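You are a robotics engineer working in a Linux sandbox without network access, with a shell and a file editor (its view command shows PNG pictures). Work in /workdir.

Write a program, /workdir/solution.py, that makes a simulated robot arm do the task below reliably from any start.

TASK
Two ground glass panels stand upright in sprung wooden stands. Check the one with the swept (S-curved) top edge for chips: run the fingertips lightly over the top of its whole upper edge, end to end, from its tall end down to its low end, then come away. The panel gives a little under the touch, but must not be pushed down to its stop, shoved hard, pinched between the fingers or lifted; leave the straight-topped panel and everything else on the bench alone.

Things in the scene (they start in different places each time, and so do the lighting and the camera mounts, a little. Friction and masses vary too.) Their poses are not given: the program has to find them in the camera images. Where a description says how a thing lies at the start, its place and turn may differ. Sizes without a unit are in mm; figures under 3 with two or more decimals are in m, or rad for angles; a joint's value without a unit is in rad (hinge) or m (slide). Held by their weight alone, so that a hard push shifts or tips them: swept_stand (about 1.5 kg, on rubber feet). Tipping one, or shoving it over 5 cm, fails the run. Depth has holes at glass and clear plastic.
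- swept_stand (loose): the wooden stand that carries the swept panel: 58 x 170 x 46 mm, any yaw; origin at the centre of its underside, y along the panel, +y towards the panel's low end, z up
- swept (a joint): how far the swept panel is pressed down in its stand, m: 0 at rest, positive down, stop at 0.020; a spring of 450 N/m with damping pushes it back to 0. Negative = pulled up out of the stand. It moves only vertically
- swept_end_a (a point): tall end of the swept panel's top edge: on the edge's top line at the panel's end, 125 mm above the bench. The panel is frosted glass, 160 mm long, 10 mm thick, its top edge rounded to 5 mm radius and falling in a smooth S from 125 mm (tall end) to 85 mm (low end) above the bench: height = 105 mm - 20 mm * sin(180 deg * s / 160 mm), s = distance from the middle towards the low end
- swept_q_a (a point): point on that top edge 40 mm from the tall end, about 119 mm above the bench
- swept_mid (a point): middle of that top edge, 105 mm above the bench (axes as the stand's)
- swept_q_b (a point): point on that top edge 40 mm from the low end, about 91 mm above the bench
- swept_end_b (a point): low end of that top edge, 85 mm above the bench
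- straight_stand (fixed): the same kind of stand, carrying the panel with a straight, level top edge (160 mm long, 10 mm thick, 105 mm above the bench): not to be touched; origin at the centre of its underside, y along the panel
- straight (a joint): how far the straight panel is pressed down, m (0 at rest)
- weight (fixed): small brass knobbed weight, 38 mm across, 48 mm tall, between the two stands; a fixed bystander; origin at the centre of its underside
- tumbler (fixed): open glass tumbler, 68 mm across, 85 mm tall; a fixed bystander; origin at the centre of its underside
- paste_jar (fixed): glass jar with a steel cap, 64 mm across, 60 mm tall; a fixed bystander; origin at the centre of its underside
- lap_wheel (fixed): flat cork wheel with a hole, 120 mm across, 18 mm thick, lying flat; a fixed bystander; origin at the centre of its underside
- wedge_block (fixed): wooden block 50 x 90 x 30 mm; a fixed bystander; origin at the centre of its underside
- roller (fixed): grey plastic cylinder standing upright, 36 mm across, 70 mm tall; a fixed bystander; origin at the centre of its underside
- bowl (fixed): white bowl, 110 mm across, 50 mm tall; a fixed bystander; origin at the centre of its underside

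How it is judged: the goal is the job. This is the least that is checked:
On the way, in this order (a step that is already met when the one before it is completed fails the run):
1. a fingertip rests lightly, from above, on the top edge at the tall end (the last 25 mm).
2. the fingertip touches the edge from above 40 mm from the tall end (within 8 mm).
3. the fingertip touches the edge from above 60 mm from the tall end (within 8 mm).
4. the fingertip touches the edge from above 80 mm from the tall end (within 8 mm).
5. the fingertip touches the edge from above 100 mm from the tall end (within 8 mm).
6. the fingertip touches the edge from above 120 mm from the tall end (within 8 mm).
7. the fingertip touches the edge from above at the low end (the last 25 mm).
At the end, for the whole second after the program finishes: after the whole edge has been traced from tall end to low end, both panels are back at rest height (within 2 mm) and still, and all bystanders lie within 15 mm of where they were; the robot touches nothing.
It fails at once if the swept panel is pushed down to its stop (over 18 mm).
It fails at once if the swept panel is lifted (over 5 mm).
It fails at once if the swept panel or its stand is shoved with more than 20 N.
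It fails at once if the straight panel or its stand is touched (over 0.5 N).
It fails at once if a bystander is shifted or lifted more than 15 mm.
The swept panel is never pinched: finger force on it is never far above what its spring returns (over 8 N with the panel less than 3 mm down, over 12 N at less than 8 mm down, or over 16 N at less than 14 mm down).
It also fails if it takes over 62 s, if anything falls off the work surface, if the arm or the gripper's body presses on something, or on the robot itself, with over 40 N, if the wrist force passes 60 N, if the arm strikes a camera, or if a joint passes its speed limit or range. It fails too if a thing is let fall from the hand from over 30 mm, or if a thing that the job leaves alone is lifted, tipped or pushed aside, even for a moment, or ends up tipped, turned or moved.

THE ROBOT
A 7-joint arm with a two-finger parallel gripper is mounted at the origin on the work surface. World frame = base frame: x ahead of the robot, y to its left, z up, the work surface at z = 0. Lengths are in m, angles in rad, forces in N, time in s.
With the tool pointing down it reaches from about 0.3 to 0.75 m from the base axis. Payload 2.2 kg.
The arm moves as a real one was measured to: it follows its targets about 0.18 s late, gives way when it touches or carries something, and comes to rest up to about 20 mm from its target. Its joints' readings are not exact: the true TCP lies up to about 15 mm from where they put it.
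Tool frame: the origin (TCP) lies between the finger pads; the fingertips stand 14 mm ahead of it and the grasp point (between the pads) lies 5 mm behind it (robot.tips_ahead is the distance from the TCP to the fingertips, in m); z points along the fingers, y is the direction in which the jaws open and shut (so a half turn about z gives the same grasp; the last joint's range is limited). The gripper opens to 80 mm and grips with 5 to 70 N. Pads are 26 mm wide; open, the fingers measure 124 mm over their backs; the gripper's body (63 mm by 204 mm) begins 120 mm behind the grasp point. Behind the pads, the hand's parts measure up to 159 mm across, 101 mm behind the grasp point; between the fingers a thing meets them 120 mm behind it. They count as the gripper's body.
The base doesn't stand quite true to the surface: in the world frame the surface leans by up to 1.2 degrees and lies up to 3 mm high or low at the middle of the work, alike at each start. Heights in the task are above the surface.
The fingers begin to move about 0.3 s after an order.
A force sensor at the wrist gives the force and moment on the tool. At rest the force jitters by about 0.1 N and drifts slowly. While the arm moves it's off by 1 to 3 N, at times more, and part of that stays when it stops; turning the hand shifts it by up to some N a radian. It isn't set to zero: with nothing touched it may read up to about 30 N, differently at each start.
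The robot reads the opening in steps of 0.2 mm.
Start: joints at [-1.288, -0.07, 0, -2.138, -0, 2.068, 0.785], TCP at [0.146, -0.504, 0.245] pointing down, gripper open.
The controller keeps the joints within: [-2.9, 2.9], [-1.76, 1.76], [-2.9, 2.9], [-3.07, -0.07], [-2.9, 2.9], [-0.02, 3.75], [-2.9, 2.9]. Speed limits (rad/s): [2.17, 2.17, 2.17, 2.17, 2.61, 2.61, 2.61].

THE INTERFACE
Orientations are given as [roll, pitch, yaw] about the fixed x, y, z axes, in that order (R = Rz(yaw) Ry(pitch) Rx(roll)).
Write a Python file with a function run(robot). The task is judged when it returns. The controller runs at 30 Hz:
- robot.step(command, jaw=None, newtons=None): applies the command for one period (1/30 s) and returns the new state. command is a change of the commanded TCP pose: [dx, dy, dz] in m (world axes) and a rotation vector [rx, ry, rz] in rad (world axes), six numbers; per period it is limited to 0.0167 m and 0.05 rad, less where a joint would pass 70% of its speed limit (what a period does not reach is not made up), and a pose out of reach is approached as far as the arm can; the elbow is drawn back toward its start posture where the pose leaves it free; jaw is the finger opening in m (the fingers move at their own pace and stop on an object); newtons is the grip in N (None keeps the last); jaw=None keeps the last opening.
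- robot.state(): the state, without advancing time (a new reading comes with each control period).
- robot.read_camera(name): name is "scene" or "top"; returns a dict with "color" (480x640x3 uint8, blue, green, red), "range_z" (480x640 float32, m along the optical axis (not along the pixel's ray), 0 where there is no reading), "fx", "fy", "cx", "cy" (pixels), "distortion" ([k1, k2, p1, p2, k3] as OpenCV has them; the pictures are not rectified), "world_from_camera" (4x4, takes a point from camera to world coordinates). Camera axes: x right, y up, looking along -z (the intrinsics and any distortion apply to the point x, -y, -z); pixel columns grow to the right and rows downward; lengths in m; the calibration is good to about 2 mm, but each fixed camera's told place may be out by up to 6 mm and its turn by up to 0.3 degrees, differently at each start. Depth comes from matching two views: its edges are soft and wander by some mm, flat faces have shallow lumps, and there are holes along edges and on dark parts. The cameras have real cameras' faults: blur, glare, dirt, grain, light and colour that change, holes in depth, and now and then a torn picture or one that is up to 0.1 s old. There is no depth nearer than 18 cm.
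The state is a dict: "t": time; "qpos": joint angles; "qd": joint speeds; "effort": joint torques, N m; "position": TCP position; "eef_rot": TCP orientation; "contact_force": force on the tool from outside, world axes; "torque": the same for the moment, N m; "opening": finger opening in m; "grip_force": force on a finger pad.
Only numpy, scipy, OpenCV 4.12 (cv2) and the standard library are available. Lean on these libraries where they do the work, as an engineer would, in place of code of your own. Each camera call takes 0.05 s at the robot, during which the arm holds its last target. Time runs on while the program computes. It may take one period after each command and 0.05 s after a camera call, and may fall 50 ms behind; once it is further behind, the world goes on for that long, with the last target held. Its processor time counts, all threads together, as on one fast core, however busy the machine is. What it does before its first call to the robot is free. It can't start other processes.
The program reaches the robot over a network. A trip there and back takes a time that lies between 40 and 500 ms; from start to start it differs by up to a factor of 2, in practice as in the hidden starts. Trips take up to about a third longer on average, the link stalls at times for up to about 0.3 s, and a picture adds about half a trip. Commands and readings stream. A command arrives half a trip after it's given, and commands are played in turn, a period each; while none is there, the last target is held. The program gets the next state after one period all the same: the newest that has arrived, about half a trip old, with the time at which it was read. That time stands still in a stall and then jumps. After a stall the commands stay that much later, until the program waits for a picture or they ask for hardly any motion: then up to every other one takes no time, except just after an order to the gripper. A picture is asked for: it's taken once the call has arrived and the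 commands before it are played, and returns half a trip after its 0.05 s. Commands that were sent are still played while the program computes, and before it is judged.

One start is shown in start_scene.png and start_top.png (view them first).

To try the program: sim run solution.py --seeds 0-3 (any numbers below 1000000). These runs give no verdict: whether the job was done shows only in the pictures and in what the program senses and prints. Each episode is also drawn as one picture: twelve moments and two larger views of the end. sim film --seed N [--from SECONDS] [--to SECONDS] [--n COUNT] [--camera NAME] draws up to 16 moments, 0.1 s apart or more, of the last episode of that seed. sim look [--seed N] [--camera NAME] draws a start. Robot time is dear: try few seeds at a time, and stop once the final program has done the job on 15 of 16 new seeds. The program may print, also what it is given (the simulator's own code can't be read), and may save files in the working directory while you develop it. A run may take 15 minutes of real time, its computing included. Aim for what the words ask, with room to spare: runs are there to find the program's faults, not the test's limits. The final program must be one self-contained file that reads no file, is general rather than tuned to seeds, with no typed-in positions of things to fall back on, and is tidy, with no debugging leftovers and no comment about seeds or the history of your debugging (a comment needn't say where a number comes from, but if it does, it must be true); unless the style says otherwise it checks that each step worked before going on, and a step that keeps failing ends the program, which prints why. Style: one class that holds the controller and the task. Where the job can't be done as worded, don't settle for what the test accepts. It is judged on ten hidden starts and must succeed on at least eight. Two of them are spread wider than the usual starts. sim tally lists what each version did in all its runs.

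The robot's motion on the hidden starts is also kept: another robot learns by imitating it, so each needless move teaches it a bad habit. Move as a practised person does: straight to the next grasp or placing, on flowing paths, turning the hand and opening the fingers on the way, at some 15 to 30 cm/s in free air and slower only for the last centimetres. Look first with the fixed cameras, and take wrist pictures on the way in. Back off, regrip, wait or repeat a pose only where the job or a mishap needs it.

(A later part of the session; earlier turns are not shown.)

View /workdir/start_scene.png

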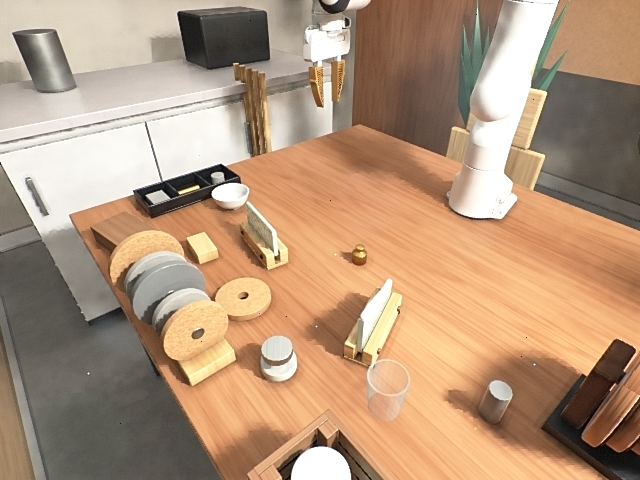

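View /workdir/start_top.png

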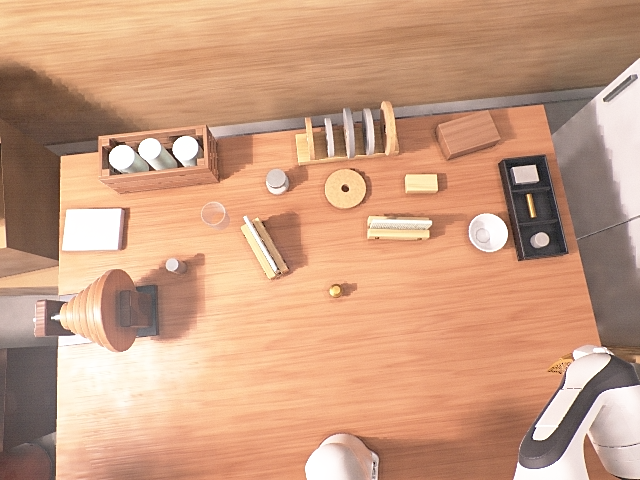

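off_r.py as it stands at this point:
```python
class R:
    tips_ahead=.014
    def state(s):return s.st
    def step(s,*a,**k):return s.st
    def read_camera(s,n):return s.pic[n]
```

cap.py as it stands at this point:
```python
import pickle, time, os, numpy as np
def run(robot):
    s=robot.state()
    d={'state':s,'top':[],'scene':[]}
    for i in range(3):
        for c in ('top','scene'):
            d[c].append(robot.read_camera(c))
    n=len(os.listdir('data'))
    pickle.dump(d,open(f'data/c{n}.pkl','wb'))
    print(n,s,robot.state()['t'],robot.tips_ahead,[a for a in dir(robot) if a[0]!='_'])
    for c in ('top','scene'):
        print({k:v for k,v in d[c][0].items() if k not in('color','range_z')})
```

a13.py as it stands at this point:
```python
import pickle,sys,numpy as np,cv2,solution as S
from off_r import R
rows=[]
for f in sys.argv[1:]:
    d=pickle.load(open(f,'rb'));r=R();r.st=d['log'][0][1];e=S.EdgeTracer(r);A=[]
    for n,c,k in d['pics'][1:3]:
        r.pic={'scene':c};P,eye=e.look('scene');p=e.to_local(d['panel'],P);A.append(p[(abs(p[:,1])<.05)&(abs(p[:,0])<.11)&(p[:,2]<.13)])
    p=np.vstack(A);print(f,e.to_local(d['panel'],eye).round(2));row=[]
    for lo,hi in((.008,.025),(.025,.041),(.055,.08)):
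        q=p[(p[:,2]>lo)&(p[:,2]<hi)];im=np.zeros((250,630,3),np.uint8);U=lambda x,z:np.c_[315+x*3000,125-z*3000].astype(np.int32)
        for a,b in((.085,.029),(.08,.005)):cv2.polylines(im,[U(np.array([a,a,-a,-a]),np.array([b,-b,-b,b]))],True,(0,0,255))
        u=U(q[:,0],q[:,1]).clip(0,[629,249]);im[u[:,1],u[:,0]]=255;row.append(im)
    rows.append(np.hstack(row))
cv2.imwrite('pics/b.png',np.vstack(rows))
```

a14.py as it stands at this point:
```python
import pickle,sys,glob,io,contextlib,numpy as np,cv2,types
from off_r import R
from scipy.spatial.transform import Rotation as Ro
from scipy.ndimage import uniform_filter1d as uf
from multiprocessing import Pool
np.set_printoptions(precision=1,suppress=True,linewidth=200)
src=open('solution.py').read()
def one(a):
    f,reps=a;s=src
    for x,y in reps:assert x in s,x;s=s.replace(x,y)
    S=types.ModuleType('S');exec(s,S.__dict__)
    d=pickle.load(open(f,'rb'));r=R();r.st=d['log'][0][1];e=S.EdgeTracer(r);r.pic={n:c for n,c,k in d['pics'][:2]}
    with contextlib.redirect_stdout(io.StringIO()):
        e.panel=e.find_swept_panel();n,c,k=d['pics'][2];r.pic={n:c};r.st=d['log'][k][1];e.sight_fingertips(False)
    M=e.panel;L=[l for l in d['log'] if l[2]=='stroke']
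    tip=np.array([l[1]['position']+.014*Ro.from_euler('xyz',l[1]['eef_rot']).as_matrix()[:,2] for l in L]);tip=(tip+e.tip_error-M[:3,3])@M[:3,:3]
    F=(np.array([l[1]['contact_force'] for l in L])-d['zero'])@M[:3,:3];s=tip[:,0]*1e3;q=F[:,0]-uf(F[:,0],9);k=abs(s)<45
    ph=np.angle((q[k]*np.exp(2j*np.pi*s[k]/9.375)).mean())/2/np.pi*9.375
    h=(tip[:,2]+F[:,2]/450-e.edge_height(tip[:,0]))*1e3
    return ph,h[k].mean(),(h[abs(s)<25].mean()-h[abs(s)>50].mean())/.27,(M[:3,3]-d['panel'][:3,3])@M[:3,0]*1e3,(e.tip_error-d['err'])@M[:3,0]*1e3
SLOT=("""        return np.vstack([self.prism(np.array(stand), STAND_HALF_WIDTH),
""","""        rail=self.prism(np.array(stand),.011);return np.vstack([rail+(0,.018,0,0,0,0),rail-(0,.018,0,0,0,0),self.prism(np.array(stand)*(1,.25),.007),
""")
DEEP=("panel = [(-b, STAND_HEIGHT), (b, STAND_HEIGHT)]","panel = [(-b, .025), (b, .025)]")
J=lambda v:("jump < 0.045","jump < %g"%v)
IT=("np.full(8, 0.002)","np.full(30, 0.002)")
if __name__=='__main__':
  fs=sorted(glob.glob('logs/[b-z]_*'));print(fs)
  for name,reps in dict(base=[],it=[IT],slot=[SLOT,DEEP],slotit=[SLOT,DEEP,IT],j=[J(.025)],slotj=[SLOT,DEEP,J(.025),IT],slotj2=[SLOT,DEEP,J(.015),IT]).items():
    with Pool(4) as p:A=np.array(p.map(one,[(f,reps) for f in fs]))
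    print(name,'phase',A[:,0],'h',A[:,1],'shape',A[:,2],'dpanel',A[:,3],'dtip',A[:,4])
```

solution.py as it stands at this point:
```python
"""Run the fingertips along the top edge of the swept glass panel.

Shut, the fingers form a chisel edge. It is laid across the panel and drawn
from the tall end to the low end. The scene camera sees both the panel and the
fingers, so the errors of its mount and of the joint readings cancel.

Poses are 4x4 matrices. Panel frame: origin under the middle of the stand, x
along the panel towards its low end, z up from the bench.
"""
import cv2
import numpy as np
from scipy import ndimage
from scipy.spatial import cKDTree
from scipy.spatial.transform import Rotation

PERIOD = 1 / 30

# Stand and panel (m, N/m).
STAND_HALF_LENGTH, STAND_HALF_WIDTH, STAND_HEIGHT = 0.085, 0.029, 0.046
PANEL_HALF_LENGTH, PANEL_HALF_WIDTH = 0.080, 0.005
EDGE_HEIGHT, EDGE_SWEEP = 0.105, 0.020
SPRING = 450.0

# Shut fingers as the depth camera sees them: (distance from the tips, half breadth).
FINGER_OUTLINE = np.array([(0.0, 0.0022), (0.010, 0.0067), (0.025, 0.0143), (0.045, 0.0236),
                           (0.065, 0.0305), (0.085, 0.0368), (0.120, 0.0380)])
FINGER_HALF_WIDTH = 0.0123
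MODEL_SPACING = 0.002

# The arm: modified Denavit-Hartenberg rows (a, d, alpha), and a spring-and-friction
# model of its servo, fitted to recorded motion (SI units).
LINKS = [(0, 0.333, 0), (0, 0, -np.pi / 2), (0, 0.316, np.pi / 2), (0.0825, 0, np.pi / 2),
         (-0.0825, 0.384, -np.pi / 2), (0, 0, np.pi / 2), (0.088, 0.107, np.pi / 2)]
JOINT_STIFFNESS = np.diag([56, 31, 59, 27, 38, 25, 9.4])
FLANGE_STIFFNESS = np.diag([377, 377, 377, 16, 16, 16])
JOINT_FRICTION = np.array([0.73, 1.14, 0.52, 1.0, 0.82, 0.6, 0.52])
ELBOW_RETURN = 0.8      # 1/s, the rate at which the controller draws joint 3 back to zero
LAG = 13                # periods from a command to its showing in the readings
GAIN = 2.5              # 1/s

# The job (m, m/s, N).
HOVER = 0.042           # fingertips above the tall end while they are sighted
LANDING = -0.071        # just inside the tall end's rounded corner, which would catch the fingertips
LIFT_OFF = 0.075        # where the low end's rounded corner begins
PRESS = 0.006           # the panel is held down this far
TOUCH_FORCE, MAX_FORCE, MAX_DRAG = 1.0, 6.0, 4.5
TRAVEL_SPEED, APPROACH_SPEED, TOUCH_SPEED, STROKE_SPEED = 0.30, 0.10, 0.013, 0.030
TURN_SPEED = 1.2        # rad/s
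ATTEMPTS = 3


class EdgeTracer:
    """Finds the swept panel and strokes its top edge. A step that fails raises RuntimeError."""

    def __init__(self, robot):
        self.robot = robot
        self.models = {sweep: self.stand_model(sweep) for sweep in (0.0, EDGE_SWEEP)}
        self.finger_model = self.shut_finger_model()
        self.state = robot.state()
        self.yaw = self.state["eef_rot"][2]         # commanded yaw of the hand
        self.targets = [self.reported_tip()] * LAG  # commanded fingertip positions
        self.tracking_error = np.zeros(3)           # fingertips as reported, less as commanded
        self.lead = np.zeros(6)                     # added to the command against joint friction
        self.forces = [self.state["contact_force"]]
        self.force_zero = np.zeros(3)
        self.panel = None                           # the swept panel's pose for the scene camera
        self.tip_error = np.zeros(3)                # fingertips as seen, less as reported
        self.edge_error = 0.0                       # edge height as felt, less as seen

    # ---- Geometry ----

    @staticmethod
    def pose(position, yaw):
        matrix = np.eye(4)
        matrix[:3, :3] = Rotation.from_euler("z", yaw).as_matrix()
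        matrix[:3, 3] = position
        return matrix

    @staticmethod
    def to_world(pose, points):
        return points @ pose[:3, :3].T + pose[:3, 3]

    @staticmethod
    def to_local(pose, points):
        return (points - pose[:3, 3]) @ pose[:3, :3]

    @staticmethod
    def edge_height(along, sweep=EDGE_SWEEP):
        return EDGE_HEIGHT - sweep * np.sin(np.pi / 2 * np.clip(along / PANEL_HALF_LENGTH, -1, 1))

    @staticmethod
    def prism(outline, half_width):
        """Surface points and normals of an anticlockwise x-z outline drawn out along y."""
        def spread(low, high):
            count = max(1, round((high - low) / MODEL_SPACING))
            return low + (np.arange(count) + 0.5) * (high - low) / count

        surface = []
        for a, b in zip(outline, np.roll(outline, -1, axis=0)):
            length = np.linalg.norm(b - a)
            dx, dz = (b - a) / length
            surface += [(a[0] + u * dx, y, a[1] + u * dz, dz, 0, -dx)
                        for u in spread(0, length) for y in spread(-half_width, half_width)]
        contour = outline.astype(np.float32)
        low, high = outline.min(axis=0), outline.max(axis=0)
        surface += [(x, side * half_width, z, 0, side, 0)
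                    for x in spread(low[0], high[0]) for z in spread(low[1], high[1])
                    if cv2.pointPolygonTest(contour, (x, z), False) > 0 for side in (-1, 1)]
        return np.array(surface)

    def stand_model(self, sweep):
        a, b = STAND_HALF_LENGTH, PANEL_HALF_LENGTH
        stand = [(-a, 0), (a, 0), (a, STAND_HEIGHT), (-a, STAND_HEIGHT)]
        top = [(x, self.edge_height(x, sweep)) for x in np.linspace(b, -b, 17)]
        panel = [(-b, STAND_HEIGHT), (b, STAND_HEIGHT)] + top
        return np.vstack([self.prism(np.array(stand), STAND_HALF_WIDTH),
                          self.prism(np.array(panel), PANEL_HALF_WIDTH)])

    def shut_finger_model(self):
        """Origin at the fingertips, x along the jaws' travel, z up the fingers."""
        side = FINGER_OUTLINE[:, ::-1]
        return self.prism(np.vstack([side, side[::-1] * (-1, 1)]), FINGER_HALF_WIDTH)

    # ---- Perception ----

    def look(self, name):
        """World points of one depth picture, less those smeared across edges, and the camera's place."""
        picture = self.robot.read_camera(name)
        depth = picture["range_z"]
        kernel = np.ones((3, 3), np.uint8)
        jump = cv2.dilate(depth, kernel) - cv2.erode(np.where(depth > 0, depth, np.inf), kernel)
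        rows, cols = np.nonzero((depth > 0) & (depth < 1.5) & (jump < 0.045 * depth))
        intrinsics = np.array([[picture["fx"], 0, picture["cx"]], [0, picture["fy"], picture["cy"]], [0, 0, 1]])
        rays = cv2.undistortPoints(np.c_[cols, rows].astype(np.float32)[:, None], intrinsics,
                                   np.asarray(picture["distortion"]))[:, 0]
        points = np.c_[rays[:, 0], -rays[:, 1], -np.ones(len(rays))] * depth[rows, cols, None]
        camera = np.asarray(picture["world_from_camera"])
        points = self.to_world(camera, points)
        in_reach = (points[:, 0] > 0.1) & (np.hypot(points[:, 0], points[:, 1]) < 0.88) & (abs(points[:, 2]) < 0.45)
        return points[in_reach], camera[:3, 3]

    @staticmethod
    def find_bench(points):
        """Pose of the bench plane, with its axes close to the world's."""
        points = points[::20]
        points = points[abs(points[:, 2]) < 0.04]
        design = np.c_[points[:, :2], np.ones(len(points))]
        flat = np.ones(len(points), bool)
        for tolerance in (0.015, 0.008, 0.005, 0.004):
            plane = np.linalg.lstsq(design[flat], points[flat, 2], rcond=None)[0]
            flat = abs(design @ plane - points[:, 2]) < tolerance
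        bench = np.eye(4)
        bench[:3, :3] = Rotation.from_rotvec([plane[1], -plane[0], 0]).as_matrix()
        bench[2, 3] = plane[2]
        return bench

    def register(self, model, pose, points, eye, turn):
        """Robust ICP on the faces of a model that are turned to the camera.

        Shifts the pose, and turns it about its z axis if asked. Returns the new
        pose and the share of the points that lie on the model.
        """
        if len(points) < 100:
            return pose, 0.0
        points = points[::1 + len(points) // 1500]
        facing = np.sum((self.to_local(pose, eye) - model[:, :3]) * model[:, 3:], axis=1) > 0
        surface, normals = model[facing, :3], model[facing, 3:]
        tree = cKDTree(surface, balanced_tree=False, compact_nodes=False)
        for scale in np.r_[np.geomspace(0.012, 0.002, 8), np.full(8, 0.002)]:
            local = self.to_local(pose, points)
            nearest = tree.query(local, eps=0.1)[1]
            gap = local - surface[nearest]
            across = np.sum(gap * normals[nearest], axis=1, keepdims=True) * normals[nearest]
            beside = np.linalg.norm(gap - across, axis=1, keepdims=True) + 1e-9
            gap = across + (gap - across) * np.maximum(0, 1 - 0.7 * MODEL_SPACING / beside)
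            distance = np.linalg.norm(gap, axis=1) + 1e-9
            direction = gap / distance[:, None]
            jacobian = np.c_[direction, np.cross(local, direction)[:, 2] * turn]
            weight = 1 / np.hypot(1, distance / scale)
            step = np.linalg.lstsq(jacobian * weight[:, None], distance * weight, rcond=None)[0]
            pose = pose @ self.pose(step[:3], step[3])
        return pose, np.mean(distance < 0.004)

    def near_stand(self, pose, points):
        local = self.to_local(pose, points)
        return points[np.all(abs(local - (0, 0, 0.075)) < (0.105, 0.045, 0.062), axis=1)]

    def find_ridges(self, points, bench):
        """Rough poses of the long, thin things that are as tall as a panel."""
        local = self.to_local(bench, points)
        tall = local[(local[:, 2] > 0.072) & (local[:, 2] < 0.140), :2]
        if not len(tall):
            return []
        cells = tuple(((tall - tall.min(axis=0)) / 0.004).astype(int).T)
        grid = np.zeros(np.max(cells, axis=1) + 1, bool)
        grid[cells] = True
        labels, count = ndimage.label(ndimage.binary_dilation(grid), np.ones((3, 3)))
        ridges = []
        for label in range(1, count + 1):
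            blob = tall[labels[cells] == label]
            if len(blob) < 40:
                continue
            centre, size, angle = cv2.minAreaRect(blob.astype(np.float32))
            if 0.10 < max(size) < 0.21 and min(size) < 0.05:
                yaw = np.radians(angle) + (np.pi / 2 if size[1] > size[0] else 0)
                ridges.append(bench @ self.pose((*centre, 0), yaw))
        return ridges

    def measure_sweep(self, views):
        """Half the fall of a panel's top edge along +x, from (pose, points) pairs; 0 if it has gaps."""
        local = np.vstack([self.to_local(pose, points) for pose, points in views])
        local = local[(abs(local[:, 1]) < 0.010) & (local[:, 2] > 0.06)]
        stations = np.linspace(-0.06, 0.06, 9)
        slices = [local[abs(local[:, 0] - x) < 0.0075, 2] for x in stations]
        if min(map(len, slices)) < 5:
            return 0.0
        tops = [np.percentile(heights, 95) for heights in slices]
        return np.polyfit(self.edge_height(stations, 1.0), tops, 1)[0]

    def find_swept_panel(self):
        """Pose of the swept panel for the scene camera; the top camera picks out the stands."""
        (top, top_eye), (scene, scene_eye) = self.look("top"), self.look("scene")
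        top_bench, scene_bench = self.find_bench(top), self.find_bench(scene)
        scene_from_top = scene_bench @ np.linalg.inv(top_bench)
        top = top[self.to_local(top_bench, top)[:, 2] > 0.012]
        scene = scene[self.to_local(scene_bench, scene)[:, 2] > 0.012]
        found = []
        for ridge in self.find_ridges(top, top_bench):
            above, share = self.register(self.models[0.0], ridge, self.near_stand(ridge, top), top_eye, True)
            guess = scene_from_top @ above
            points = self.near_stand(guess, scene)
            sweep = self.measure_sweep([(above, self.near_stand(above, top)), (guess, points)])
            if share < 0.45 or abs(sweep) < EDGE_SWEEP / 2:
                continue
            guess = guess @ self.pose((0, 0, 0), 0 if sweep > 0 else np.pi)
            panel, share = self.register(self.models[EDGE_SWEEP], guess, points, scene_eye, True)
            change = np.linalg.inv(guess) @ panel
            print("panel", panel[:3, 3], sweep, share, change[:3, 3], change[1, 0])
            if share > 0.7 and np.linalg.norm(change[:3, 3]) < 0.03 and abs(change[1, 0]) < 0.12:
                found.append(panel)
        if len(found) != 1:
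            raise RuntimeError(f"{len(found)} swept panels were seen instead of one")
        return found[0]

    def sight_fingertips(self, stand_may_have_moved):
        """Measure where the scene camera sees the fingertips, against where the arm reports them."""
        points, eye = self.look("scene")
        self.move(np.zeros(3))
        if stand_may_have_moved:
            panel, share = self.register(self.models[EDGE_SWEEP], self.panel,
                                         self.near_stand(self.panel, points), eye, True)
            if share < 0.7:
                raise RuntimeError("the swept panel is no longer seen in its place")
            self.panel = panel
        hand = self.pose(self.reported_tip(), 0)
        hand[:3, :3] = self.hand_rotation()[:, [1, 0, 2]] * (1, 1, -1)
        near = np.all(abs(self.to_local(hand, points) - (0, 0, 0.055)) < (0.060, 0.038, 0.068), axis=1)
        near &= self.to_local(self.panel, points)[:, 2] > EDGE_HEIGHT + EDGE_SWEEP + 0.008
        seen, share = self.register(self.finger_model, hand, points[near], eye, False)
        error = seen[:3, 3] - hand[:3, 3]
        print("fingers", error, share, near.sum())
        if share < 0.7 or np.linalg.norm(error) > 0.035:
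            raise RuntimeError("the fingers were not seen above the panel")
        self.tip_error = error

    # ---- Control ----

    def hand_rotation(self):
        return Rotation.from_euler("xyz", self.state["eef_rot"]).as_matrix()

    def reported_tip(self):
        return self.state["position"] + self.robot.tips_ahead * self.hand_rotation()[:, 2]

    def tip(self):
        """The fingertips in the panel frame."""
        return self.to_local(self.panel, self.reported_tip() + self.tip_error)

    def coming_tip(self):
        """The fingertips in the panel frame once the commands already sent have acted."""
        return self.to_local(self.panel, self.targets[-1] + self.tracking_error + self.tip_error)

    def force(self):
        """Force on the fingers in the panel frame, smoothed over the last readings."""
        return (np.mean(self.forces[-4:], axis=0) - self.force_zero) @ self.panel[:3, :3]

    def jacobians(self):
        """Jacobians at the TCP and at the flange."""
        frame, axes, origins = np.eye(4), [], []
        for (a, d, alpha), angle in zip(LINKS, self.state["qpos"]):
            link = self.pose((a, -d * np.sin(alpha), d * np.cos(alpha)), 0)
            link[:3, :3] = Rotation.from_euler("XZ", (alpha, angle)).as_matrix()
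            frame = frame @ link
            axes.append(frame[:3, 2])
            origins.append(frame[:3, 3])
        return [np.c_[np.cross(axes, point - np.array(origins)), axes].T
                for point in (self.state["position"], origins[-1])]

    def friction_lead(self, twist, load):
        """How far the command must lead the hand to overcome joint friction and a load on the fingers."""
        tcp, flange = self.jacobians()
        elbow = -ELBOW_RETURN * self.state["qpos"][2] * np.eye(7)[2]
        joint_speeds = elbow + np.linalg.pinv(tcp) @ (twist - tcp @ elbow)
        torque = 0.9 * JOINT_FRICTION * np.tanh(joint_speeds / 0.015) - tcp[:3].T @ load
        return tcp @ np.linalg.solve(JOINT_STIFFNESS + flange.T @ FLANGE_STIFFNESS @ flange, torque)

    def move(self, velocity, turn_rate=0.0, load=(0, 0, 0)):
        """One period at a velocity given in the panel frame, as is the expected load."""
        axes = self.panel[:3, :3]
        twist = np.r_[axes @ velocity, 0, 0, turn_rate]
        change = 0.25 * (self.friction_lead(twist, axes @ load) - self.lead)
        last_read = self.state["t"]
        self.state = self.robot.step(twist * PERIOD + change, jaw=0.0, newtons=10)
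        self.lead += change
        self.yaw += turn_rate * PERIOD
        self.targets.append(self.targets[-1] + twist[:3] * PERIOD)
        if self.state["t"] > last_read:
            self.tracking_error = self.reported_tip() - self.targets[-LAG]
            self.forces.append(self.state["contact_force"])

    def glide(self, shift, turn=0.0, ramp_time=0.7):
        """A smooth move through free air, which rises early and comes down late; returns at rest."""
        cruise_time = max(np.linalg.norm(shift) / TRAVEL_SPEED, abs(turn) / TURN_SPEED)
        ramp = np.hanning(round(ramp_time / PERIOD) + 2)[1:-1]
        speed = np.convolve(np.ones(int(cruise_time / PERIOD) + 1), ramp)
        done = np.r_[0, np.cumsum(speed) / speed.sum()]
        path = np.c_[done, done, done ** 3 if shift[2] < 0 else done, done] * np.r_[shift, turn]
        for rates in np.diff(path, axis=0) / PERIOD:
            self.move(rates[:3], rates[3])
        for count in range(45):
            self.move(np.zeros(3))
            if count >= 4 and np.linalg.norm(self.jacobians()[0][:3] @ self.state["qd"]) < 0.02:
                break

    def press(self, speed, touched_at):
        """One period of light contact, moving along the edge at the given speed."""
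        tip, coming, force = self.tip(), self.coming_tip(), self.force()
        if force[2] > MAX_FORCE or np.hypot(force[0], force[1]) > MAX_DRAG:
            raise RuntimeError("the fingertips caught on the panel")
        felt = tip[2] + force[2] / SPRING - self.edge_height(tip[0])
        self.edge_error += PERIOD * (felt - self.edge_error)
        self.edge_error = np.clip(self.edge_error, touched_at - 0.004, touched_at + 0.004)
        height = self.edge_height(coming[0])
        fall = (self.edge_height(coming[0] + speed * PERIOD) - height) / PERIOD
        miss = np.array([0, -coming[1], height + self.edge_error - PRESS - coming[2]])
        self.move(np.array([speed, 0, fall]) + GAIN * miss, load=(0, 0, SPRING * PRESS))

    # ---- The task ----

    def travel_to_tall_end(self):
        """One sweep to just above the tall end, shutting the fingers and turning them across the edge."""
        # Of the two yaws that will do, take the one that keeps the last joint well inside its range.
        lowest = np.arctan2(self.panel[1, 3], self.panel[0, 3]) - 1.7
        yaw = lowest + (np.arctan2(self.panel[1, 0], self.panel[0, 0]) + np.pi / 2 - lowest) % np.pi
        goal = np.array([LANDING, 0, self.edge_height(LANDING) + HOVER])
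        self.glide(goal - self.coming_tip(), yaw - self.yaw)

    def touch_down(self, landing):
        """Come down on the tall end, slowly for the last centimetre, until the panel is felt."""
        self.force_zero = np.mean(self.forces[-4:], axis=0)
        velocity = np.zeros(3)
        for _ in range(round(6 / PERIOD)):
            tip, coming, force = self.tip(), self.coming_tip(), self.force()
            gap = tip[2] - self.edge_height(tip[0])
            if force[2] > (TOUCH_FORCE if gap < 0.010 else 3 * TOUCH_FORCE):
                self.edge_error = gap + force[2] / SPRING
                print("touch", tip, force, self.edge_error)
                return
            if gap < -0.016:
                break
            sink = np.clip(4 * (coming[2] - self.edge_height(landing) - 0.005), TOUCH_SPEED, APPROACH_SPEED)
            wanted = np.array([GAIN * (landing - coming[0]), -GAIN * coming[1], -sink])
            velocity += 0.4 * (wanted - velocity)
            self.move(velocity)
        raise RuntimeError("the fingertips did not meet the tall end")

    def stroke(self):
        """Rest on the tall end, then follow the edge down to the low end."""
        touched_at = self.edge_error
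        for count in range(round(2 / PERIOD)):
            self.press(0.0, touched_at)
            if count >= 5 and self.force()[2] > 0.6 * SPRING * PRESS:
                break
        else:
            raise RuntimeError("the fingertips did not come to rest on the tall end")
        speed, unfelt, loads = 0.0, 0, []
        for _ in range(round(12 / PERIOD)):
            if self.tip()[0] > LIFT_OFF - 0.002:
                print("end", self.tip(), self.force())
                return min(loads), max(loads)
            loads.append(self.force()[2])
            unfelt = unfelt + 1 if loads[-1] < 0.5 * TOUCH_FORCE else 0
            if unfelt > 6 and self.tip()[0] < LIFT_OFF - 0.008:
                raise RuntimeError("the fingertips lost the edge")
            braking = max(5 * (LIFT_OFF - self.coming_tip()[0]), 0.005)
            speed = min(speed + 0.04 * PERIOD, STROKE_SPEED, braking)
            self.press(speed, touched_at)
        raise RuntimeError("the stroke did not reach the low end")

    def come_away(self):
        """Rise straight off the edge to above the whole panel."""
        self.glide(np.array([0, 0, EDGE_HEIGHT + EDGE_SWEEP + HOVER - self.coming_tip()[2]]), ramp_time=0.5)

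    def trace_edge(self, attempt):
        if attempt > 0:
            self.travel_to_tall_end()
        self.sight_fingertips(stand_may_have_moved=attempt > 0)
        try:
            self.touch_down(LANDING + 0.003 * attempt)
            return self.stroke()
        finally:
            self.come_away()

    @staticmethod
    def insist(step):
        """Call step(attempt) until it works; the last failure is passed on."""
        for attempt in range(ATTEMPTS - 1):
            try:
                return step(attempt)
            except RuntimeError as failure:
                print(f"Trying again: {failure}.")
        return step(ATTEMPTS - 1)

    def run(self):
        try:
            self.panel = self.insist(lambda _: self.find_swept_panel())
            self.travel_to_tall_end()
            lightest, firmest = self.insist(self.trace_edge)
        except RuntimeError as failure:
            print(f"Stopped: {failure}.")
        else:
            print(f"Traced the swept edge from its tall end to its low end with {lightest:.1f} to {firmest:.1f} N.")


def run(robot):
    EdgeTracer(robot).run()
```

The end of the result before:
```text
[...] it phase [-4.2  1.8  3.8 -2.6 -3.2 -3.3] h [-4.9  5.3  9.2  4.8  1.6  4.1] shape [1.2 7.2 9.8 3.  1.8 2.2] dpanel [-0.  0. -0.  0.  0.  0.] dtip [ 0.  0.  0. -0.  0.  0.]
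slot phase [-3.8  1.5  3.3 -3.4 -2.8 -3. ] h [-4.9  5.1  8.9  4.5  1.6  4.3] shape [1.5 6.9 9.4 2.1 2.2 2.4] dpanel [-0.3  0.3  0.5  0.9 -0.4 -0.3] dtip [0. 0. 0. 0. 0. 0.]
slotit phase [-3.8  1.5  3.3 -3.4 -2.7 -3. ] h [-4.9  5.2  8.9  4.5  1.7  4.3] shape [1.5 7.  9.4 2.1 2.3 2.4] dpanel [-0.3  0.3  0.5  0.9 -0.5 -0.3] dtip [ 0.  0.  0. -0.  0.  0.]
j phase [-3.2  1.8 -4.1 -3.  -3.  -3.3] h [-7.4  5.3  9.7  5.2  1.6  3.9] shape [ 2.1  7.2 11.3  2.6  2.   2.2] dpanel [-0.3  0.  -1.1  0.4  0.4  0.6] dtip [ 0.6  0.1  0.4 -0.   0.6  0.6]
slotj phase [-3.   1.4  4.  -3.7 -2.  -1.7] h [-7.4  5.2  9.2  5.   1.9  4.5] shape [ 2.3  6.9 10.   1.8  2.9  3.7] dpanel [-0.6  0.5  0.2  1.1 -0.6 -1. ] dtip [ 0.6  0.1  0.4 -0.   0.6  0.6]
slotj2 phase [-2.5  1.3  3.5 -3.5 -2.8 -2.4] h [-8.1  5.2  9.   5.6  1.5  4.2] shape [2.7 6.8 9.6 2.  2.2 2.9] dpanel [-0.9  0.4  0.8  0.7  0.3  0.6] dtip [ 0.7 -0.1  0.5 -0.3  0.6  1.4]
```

```bash
cd /workdir; cat > a15.py <<'E'
import pickle,sys,numpy as np,cv2,solution as S
from off_r import R
row=[]
for f in sys.argv[1:]:
    d=pickle.load(open(f,'rb'));r=R();n,c,k=d['pics'][2];r.st=d['log'][k][1];e=S.EdgeTracer(r);M=d['panel'];T=np.linalg.inv(c['world_from_camera'])
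    def pr(p):x=e.to_world(T,p);return np.c_[c['cx']+c['fx']*x[:,0]/-x[:,2],c['cy']-c['fy']*x[:,1]/-x[:,2]]
    o=pr(e.to_world(M,np.array([[-.01,0,.125]])))[0].round();Z=4.5
    im=cv2.resize(cv2.getRectSubPix(c['color'],(141,141),tuple(o)),None,fx=Z,fy=Z,interpolation=cv2.INTER_CUBIC)
    def ln(p,col):cv2.polylines(im,[(((pr(p)-o+70.5)*Z-.5)*16).astype(np.int32)],False,col,1,16,4)
    x=np.linspace(-.08,.08,30)
    for y in(-.005,.005):ln(e.to_world(M,np.c_[np.r_[-.08,x,.08],np.full(32,y),np.r_[.046,e.edge_height(x)-.002,.046]]),(0,0,255))
    for z in(.046,):ln(e.to_world(M,np.array([[.085,.029,z],[.085,-.029,z],[-.085,-.029,z],[-.085,.029,z],[.085,.029,z]])),(255,0,0))
    H=e.pose(e.reported_tip()+d['err'],0);H[:3,:3]=e.hand_rotation()[:,[1,0,2]]*(1,1,-1);O=S.FINGER_OUTLINE
    for y in(-.0123,.0123):ln(e.to_world(H,np.c_[np.r_[O[::-1,1],-O[:,1]],np.full(14,y),np.r_[O[::-1,0],O[:,0]]]),(0,255,0))
    cv2.putText(im,f,(5,20),0,.6,(0,255,255));row.append(im)
cv2.imwrite('pics/b.png',np.vstack([np.hstack(row[:3]),np.hstack(row[3:6])]))
E
python3 a15.py logs/b_*
```

View /workdir/pics/b.png

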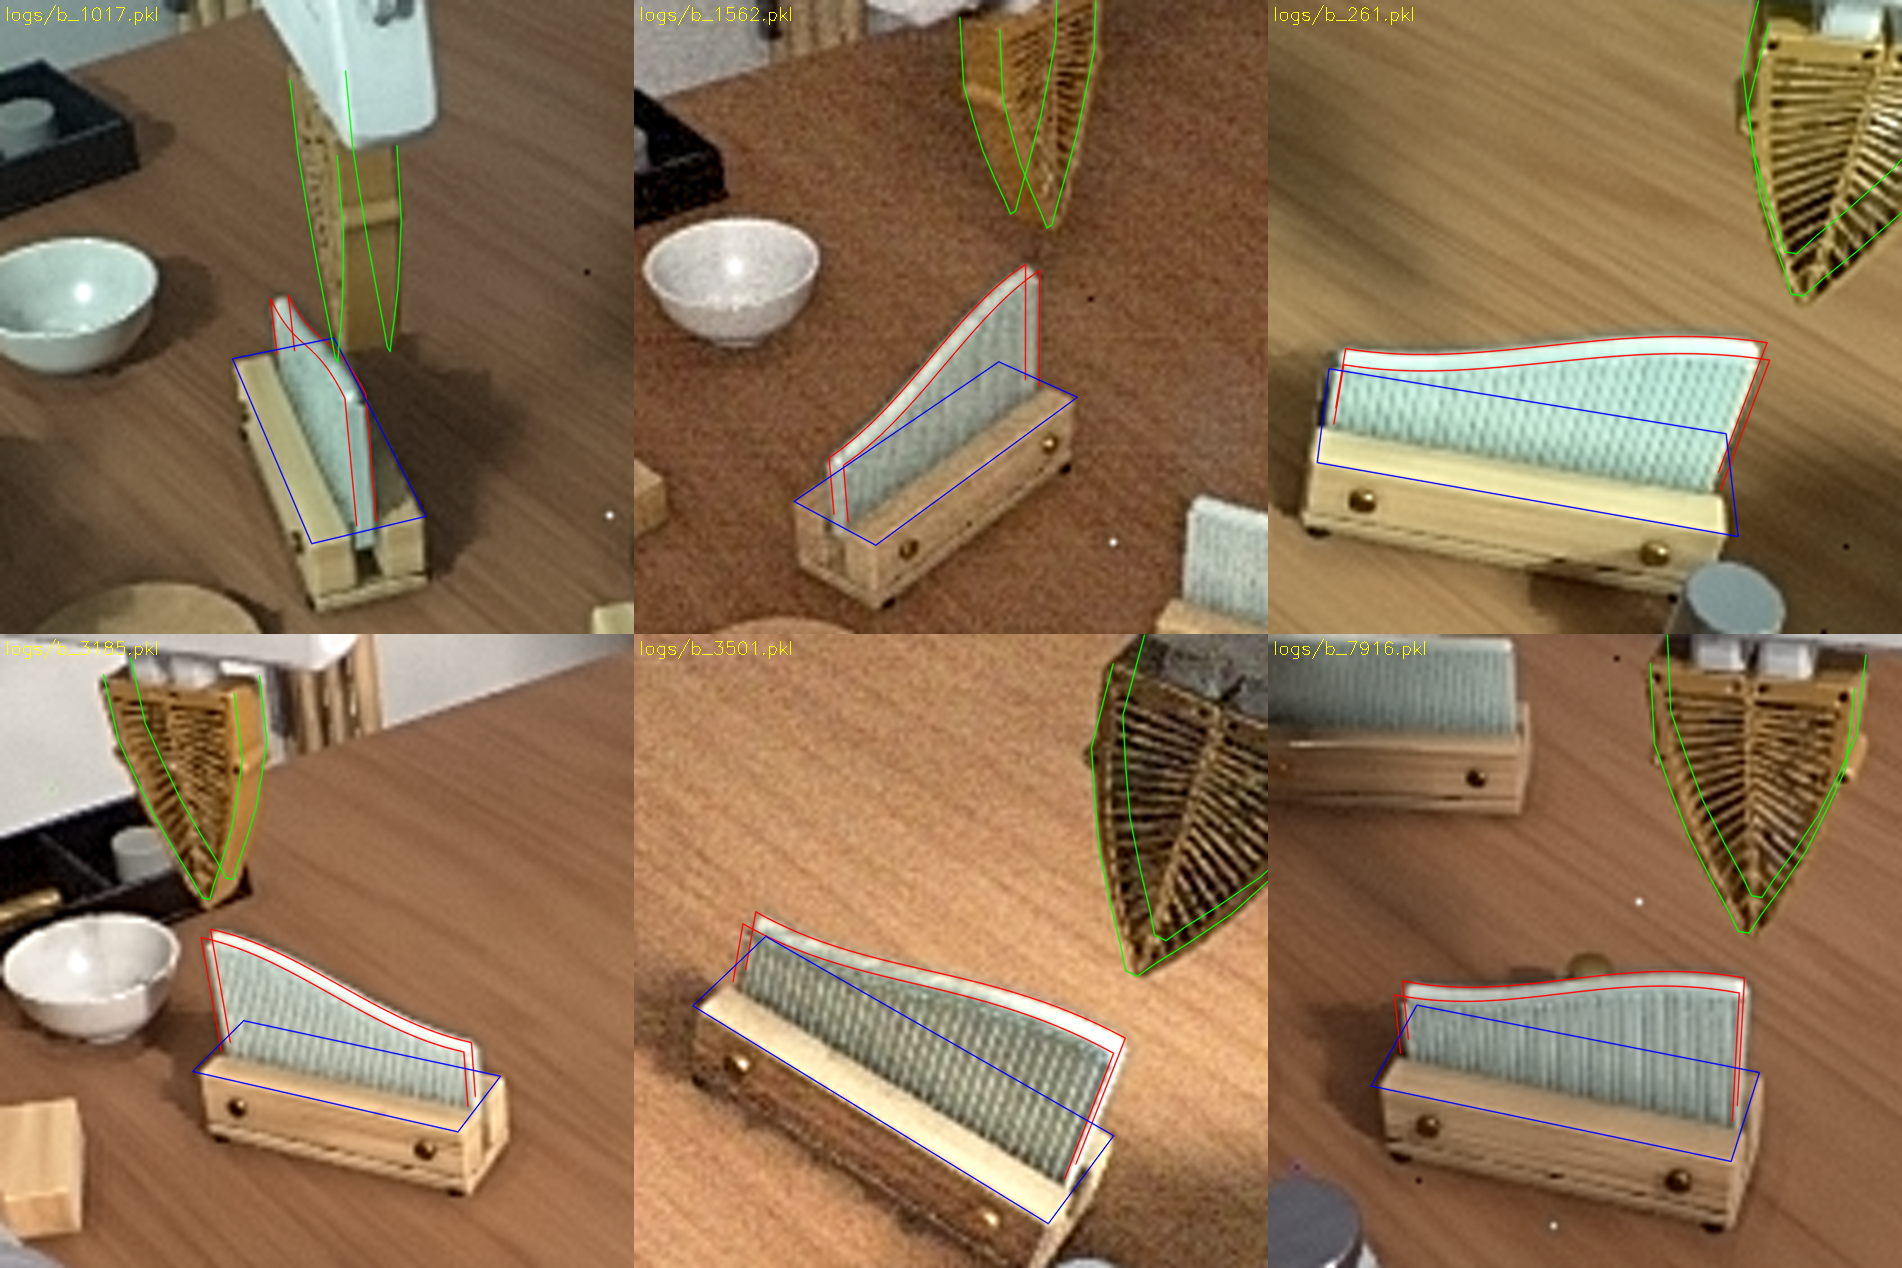

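```bash
cd /workdir; python3 - <<'E'
s=open('a14.py').read()
a=s.index("dict(base");b=s.index(".items()")
s=s[:a]+"dict(base=[],s2=[SH(.002)],s3=[SH(.003)],s4=[SH(.004)],gm=[GM],s2gm=[SH(.002),GM],s2slot=[SH(.002),SLOT,DEEP],s3slot=[SH(.003),SLOT,DEEP],s2gmslot=[SH(.002),GM,SLOT,DEEP])"+s[b:]
s=s.replace("if __name__","""SH=lambda v:("a, b = STAND_HALF_LENGTH, PANEL_HALF_LENGTH","a, b = STAND_HALF_LENGTH-%g, PANEL_HALF_LENGTH-%g"%(v,v))
GM=("1 / np.hypot(1, distance / scale)","1/(1+(distance/scale/1.5)**2)")
if __name__""")
open('a14.py','w').write(s)
E
export OMP_NUM_THREADS=1 OPENBLAS_NUM_THREADS=1; python3 a14.py
```

```text
['logs/b_1017.pkl', 'logs/b_1562.pkl', 'logs/b_261.pkl', 'logs/b_3185.pkl', 'logs/b_3501.pkl', 'logs/b_7916.pkl']
base phase [-4.2  1.8  3.8 -2.6 -3.2 -3.3] h [-4.9  5.3  9.2  4.8  1.6  4.1] shape [1.2 7.2 9.8 3.  1.8 2.2] dpanel [0. 0. 0. 0. 0. 0.] dtip [0. 0. 0. 0. 0. 0.]
s2 phase [-2.2 -0.1  2.3 -4.4 -1.2 -1.1] h [-4.2  4.7  8.6  4.1  2.4  5. ] shape [3.  5.7 8.5 1.1 3.8 4.2] dpanel [-2.   1.9  1.5  1.9 -2.  -2.1] dtip [0. 0. 0. 0. 0. 0.]
s3 phase [-1.2 -1.   1.4  4.  -0.2 -0.3] h [-3.9  4.5  8.3  3.7  2.7  5.2] shape [3.9 4.9 7.8 0.2 4.7 5. ] dpanel [-3.   2.9  2.4  2.8 -3.  -3. ] dtip [0. 0. 0. 0. 0. 0.]
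s4 phase [-0.2 -1.9  0.8  3.1  0.7  0.4] h [-3.5  4.2  8.1  3.4  3.   5.4] shape [ 4.8  4.1  7.1 -0.7  5.5  5.7] dpanel [-4.   3.7  3.   3.7 -3.9 -3.6] dtip [0. 0. 0. 0. 0. 0.]
gm phase [-3.7  1.7  4.1 -2.5 -3.2 -3.1] h [-5.7  5.4  9.3  4.7  1.5  4.3] shape [ 1.6  7.2 10.2  3.   1.8  2.3] dpanel [-0.2  0.2 -0.1  0.   0.  -0.1] dtip [0.2 0.1 0.2 0.1 0.  0. ]
s2gm phase [-1.8 -0.2  2.  -4.4 -1.1 -1.1] h [-5.   4.9  8.5  3.9  2.3  5. ] shape [3.4 5.6 8.2 1.1 3.8 4.2] dpanel [-2.2  2.1  2.   2.  -2.  -2.2] dtip [0.2 0.1 0.2 0.1 0.  0. ]
s2slot phase [-1.8 -0.5  1.2  4.2 -0.7 -1.1] h [-4.2  4.6  8.2  3.8  2.4  5. ] shape [3.3 5.3 7.4 0.4 4.2 4.3] dpanel [-2.3  2.3  2.7  2.6 -2.5 -2.2] dtip [0. 0. 0. 0. 0. 0.]
s3slot phase [-0.8 -1.3  0.3  3.3  0.  -0.2] h [-3.9  4.4  7.8  3.4  2.6  5.2] shape [ 4.2  4.6  6.6 -0.5  4.9  5. ] dpanel [-3.3  3.1  3.6  3.5 -3.2 -3. ] dtip [0. 0. 0. 0. 0. 0.]
s2gmslot phase [-1.5 -0.5 -0.   4.  -0.7 -1. ] h [-5.   4.8  7.7  3.5  2.4  5. ] shape [3.6 5.4 6.3 0.2 4.2 4.3] dpanel [-2.5  2.4  4.1  2.9 -2.5 -2.2] dtip [0.2 0.1 0.2 0.1 0.  0. ]
```

```bash
cd /workdir; python3 - <<'E'
import re
s=open('solution.py').read()
def rep(a,b):
    global s
    assert a in s,a;s=s.replace(a,b)
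s=re.sub(r' +print\("(panel|fingers|touch|end)".*\n','',s)
rep("a, b = STAND_HALF_LENGTH, PANEL_HALF_LENGTH","a, b = STAND_HALF_LENGTH - END_BLUR, PANEL_HALF_LENGTH - END_BLUR")
rep("SPRING = 450.0\n","SPRING = 450.0\nEND_BLUR = 0.0025       # soft depth edges make them look this much shorter at each end\n")
rep("HOVER = 0.042 ","HOVER = 0.045 ");rep("PRESS = 0.006  ","PRESS = 0.0055 ");rep("1.0, 6.0, 4.5","1.0, 6.0, 5.0")
rep("""        self.force_zero = np.mean(self.forces[-4:], axis=0)
        velocity = np.zeros(3)
        for _ in range(round(6 / PERIOD)):
""","""        velocity, first_reading = np.zeros(3), len(self.forces) - 1
        for count in range(round(6 / PERIOD)):
            if count < LAG - 4:     # the readings still show the arm at rest
                self.force_zero = np.mean(self.forces[first_reading:], axis=0)
""")
rep("if self.tip()[0] > LIFT_OFF - 0.002:","if self.tip()[0] > LIFT_OFF - 0.005 and self.coming_tip()[0] > LIFT_OFF:")
rep("[0]), 0.005)","[0]), 0.008)")
rep("LANDING + 0.003 * attempt","LANDING + 0.004 * attempt")
rep('''"""Rest on the tall end, then follow the edge down to the low end."""''','''"""Rest on the tall end, then follow the edge to the low end; returns the least and greatest force."""''')
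rep('''    def trace_edge(self, attempt):
''','''    def trace_edge(self, attempt):
        """From above the tall end: sight, touch, stroke and come away. A repeat lands a little further in."""
''')
rep('''        """One period of light contact, moving along the edge at the given speed."""''','''        """One period of light contact, moving along the edge at the given speed.

        The force trims the edge's height, but only near the error first felt
        (touched_at), so a false reading cannot drive the panel to its stop.
        """''')
open('solution.py','w').write(s)
E
cat > cap.py <<'E'
import pickle
def run(robot):
    s=robot.state();d={'state':s,'top':[robot.read_camera('top')],'scene':[robot.read_camera('scene')]}
    pickle.dump(d,open('data/d%d.pkl'%(abs(s['contact_force'][0])*1e4),'wb'))
E
sim run cap.py --seeds 100-139 | tail -1
cat > off2.py <<'E'
import pickle,glob,numpy as np,cv2,types
from off_r import R
np.set_printoptions(precision=3,suppress=True)
S=types.ModuleType('S');exec(open('solution.py').read().replace("            if share < 0.45 or","            print('[%.2f %.0f]'%(share,sweep*1e3),end='')\n            if share < 0.45 or").replace("            if share > 0.7 and","            print('<%.2f'%share,change[:2,3],'%.3f>'%change[1,0],end='')\n            if share > 0.7 and"),S.__dict__)
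ims=[]
for f in sorted(glob.glob('data/d*')):
    d=pickle.load(open(f,'rb'));r=R();r.st=d['state'];e=S.EdgeTracer(r);r.pic={n:d[n][0] for n in('top','scene')};c=d['scene'][0]
    try:M=e.find_swept_panel();print(M[:2,3])
    except RuntimeError as x:print(f,x);continue
    T=np.linalg.inv(c['world_from_camera'])
    def pr(p):x=e.to_world(T,p);return np.c_[c['cx']+c['fx']*x[:,0]/-x[:,2],c['cy']-c['fy']*x[:,1]/-x[:,2]]
    o=pr(e.to_world(M,np.array([[0,0,.08]])))[0].round();Z=2
    im=cv2.resize(cv2.getRectSubPix(c['color'],(117,117),tuple(o)),None,fx=Z,fy=Z,interpolation=cv2.INTER_CUBIC);x=np.linspace(-.08,.08,30)
    p=e.to_world(M,np.c_[np.r_[-.08,x,.08],np.zeros(32),np.r_[.046,e.edge_height(x),.046]])
    cv2.polylines(im,[(((pr(p)-o+58.5)*Z-.5)*16).astype(np.int32)],False,(0,0,255),1,16,4);ims.append(im)
ims+=[0*ims[0]]*(-len(ims)%8);cv2.imwrite('pics/b.png',np.vstack([np.hstack(ims[i:i+8]) for i in range(0,len(ims),8)]))
E
OMP_NUM_THREADS=1 python3 off2.py
```

View /workdir/pics/b.png

```text
40 run
[0.68 -0][0.76 -21]<0.91 [ 0.    -0.005] -0.002>[ 0.617 -0.259]
[0.72 -0][0.77 18]<0.84 [-0.005  0.002] 0.033>[ 0.622 -0.242]
[0.28 2][0.69 -1][0.69 19]<0.98 [ 0.001 -0.002] 0.030>[0.495 0.127]
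[0.69 -2][0.69 -19]<0.96 [0.003 0.009] -0.015>[ 0.56  -0.139]
[0.50 -19]<0.95 [-0.005 -0.005] 0.010>[0.65 -1][ 0.575 -0.111]
[0.60 1][0.70 -21]<0.89 [0.002 0.009] -0.001>[ 0.61  -0.125]
[0.73 0][0.67 -19]<0.97 [0.001 0.   ] 0.009>[0.60 0][0.594 0.177]
[0.70 -0][0.73 -19]<0.97 [-0.011  0.001] -0.023>[0.626 0.188]
[0.68 -20]<0.95 [ 0.001 -0.009] -0.020>[0.70 -0][0.60 0][ 0.496 -0.155]
[0.69 -1][0.73 -20]<0.97 [0.003 0.001] -0.000>[0.58  0.174]
[0.69 -20]<0.97 [-0.002 -0.007] -0.014>[0.59 1][0.563 0.199]
[0.69 -19]<0.90 [0.013 0.011] -0.013>[0.69 -0][ 0.474 -0.084]
[0.66 0][0.57 -20]<0.96 [-0.004 -0.002] 0.021>[ 0.55  -0.091]
[0.67 19]<0.82 [0.001 0.008] 0.024>[0.68 -0][ 0.524 -0.096]
[0.74 19]<0.98 [ 0.004 -0.003] 0.003>[0.71 -1][0.597 0.243]
[0.65 19]<0.96 [-0.012  0.015] 0.009>[0.72 0][0.49  0.114]
[0.67 -1][0.71 -19]<0.97 [ 0.003 -0.01 ] -0.021>[0.568 0.087]
[0.68 -2][0.66 -19]<0.95 [ 0.005 -0.004] -0.021>[0.537 0.158]
[0.64 21]<0.93 [0.011 0.015] 0.013>[0.68 -1][0.60 0][ 0.516 -0.111]
[0.75 19]<0.97 [ 0.01  -0.006] 0.001>[0.77 1][0.58 0][0.432 0.27 ]
[0.67 19]<0.96 [-0.002  0.013] 0.015>[0.68 -1][0.435 0.132]
[0.68 19]<0.97 [ 0.008 -0.002] 0.042>[0.70 0][0.424 0.205]
[0.59 19]<0.85 [-0.007 -0.004] -0.022>[0.72 -1][0.514 0.179]
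[0.70 18]<0.94 [ 0.009 -0.009] 0.006>[0.76 -1][ 0.473 -0.203]
[0.69 -1][0.64 20]<0.89 [-0.004 -0.003] 0.005>[0.615 0.191]
[0.67 0][0.69 -20]<0.97 [0.004 0.005] -0.028>[0.58 0][0.554 0.063]
[0.73 0][0.72 19]<0.98 [-0.001 -0.004] -0.002>[0.585 0.162]
[0.69 -1][0.73 -18]<0.98 [-0.011 -0.003] 0.007>[0.539 0.183]
[0.66 20]<0.95 [ 0.007 -0.008] 0.014>[0.84 0][0.60 0][ 0.501 -0.028]
[0.69 -21]<0.97 [ 0.005 -0.002] 0.001>[0.72 1][0.58 0][0.458 0.203]
[0.69 19]<0.89 [0.006 0.   ] 0.015>[0.85 0][ 0.537 -0.197]
[0.61 20]<0.87 [-0.001  0.005] -0.028>[0.74 -0][0.597 0.21 ]
[0.66 -2][0.65 20]<0.96 [-0.008 -0.006] -0.020>[0.593 0.134]
[0.67 -1][0.67 19]<0.93 [-0.001 -0.001] 0.010>[ 0.558 -0.211]
[0.73 -0][0.75 -19]<0.98 [-0.007  0.007] -0.031>[0.59 0][0.579 0.194]
[0.73 -18]<0.97 [ 0.007 -0.001] -0.021>[0.70 0][0.436 0.24 ]
[0.72 -0][0.73 -17]<0.97 [-0.008  0.003] -0.002>[0.53 0][0.57  0.138]
[0.70 -19]<0.97 [0.006 0.004] -0.009>[0.72 0][0.58 0][0.471 0.219]
[0.65 18]<0.98 [-0.007  0.002] 0.013>[0.77 -1][0.448 0.118]
```

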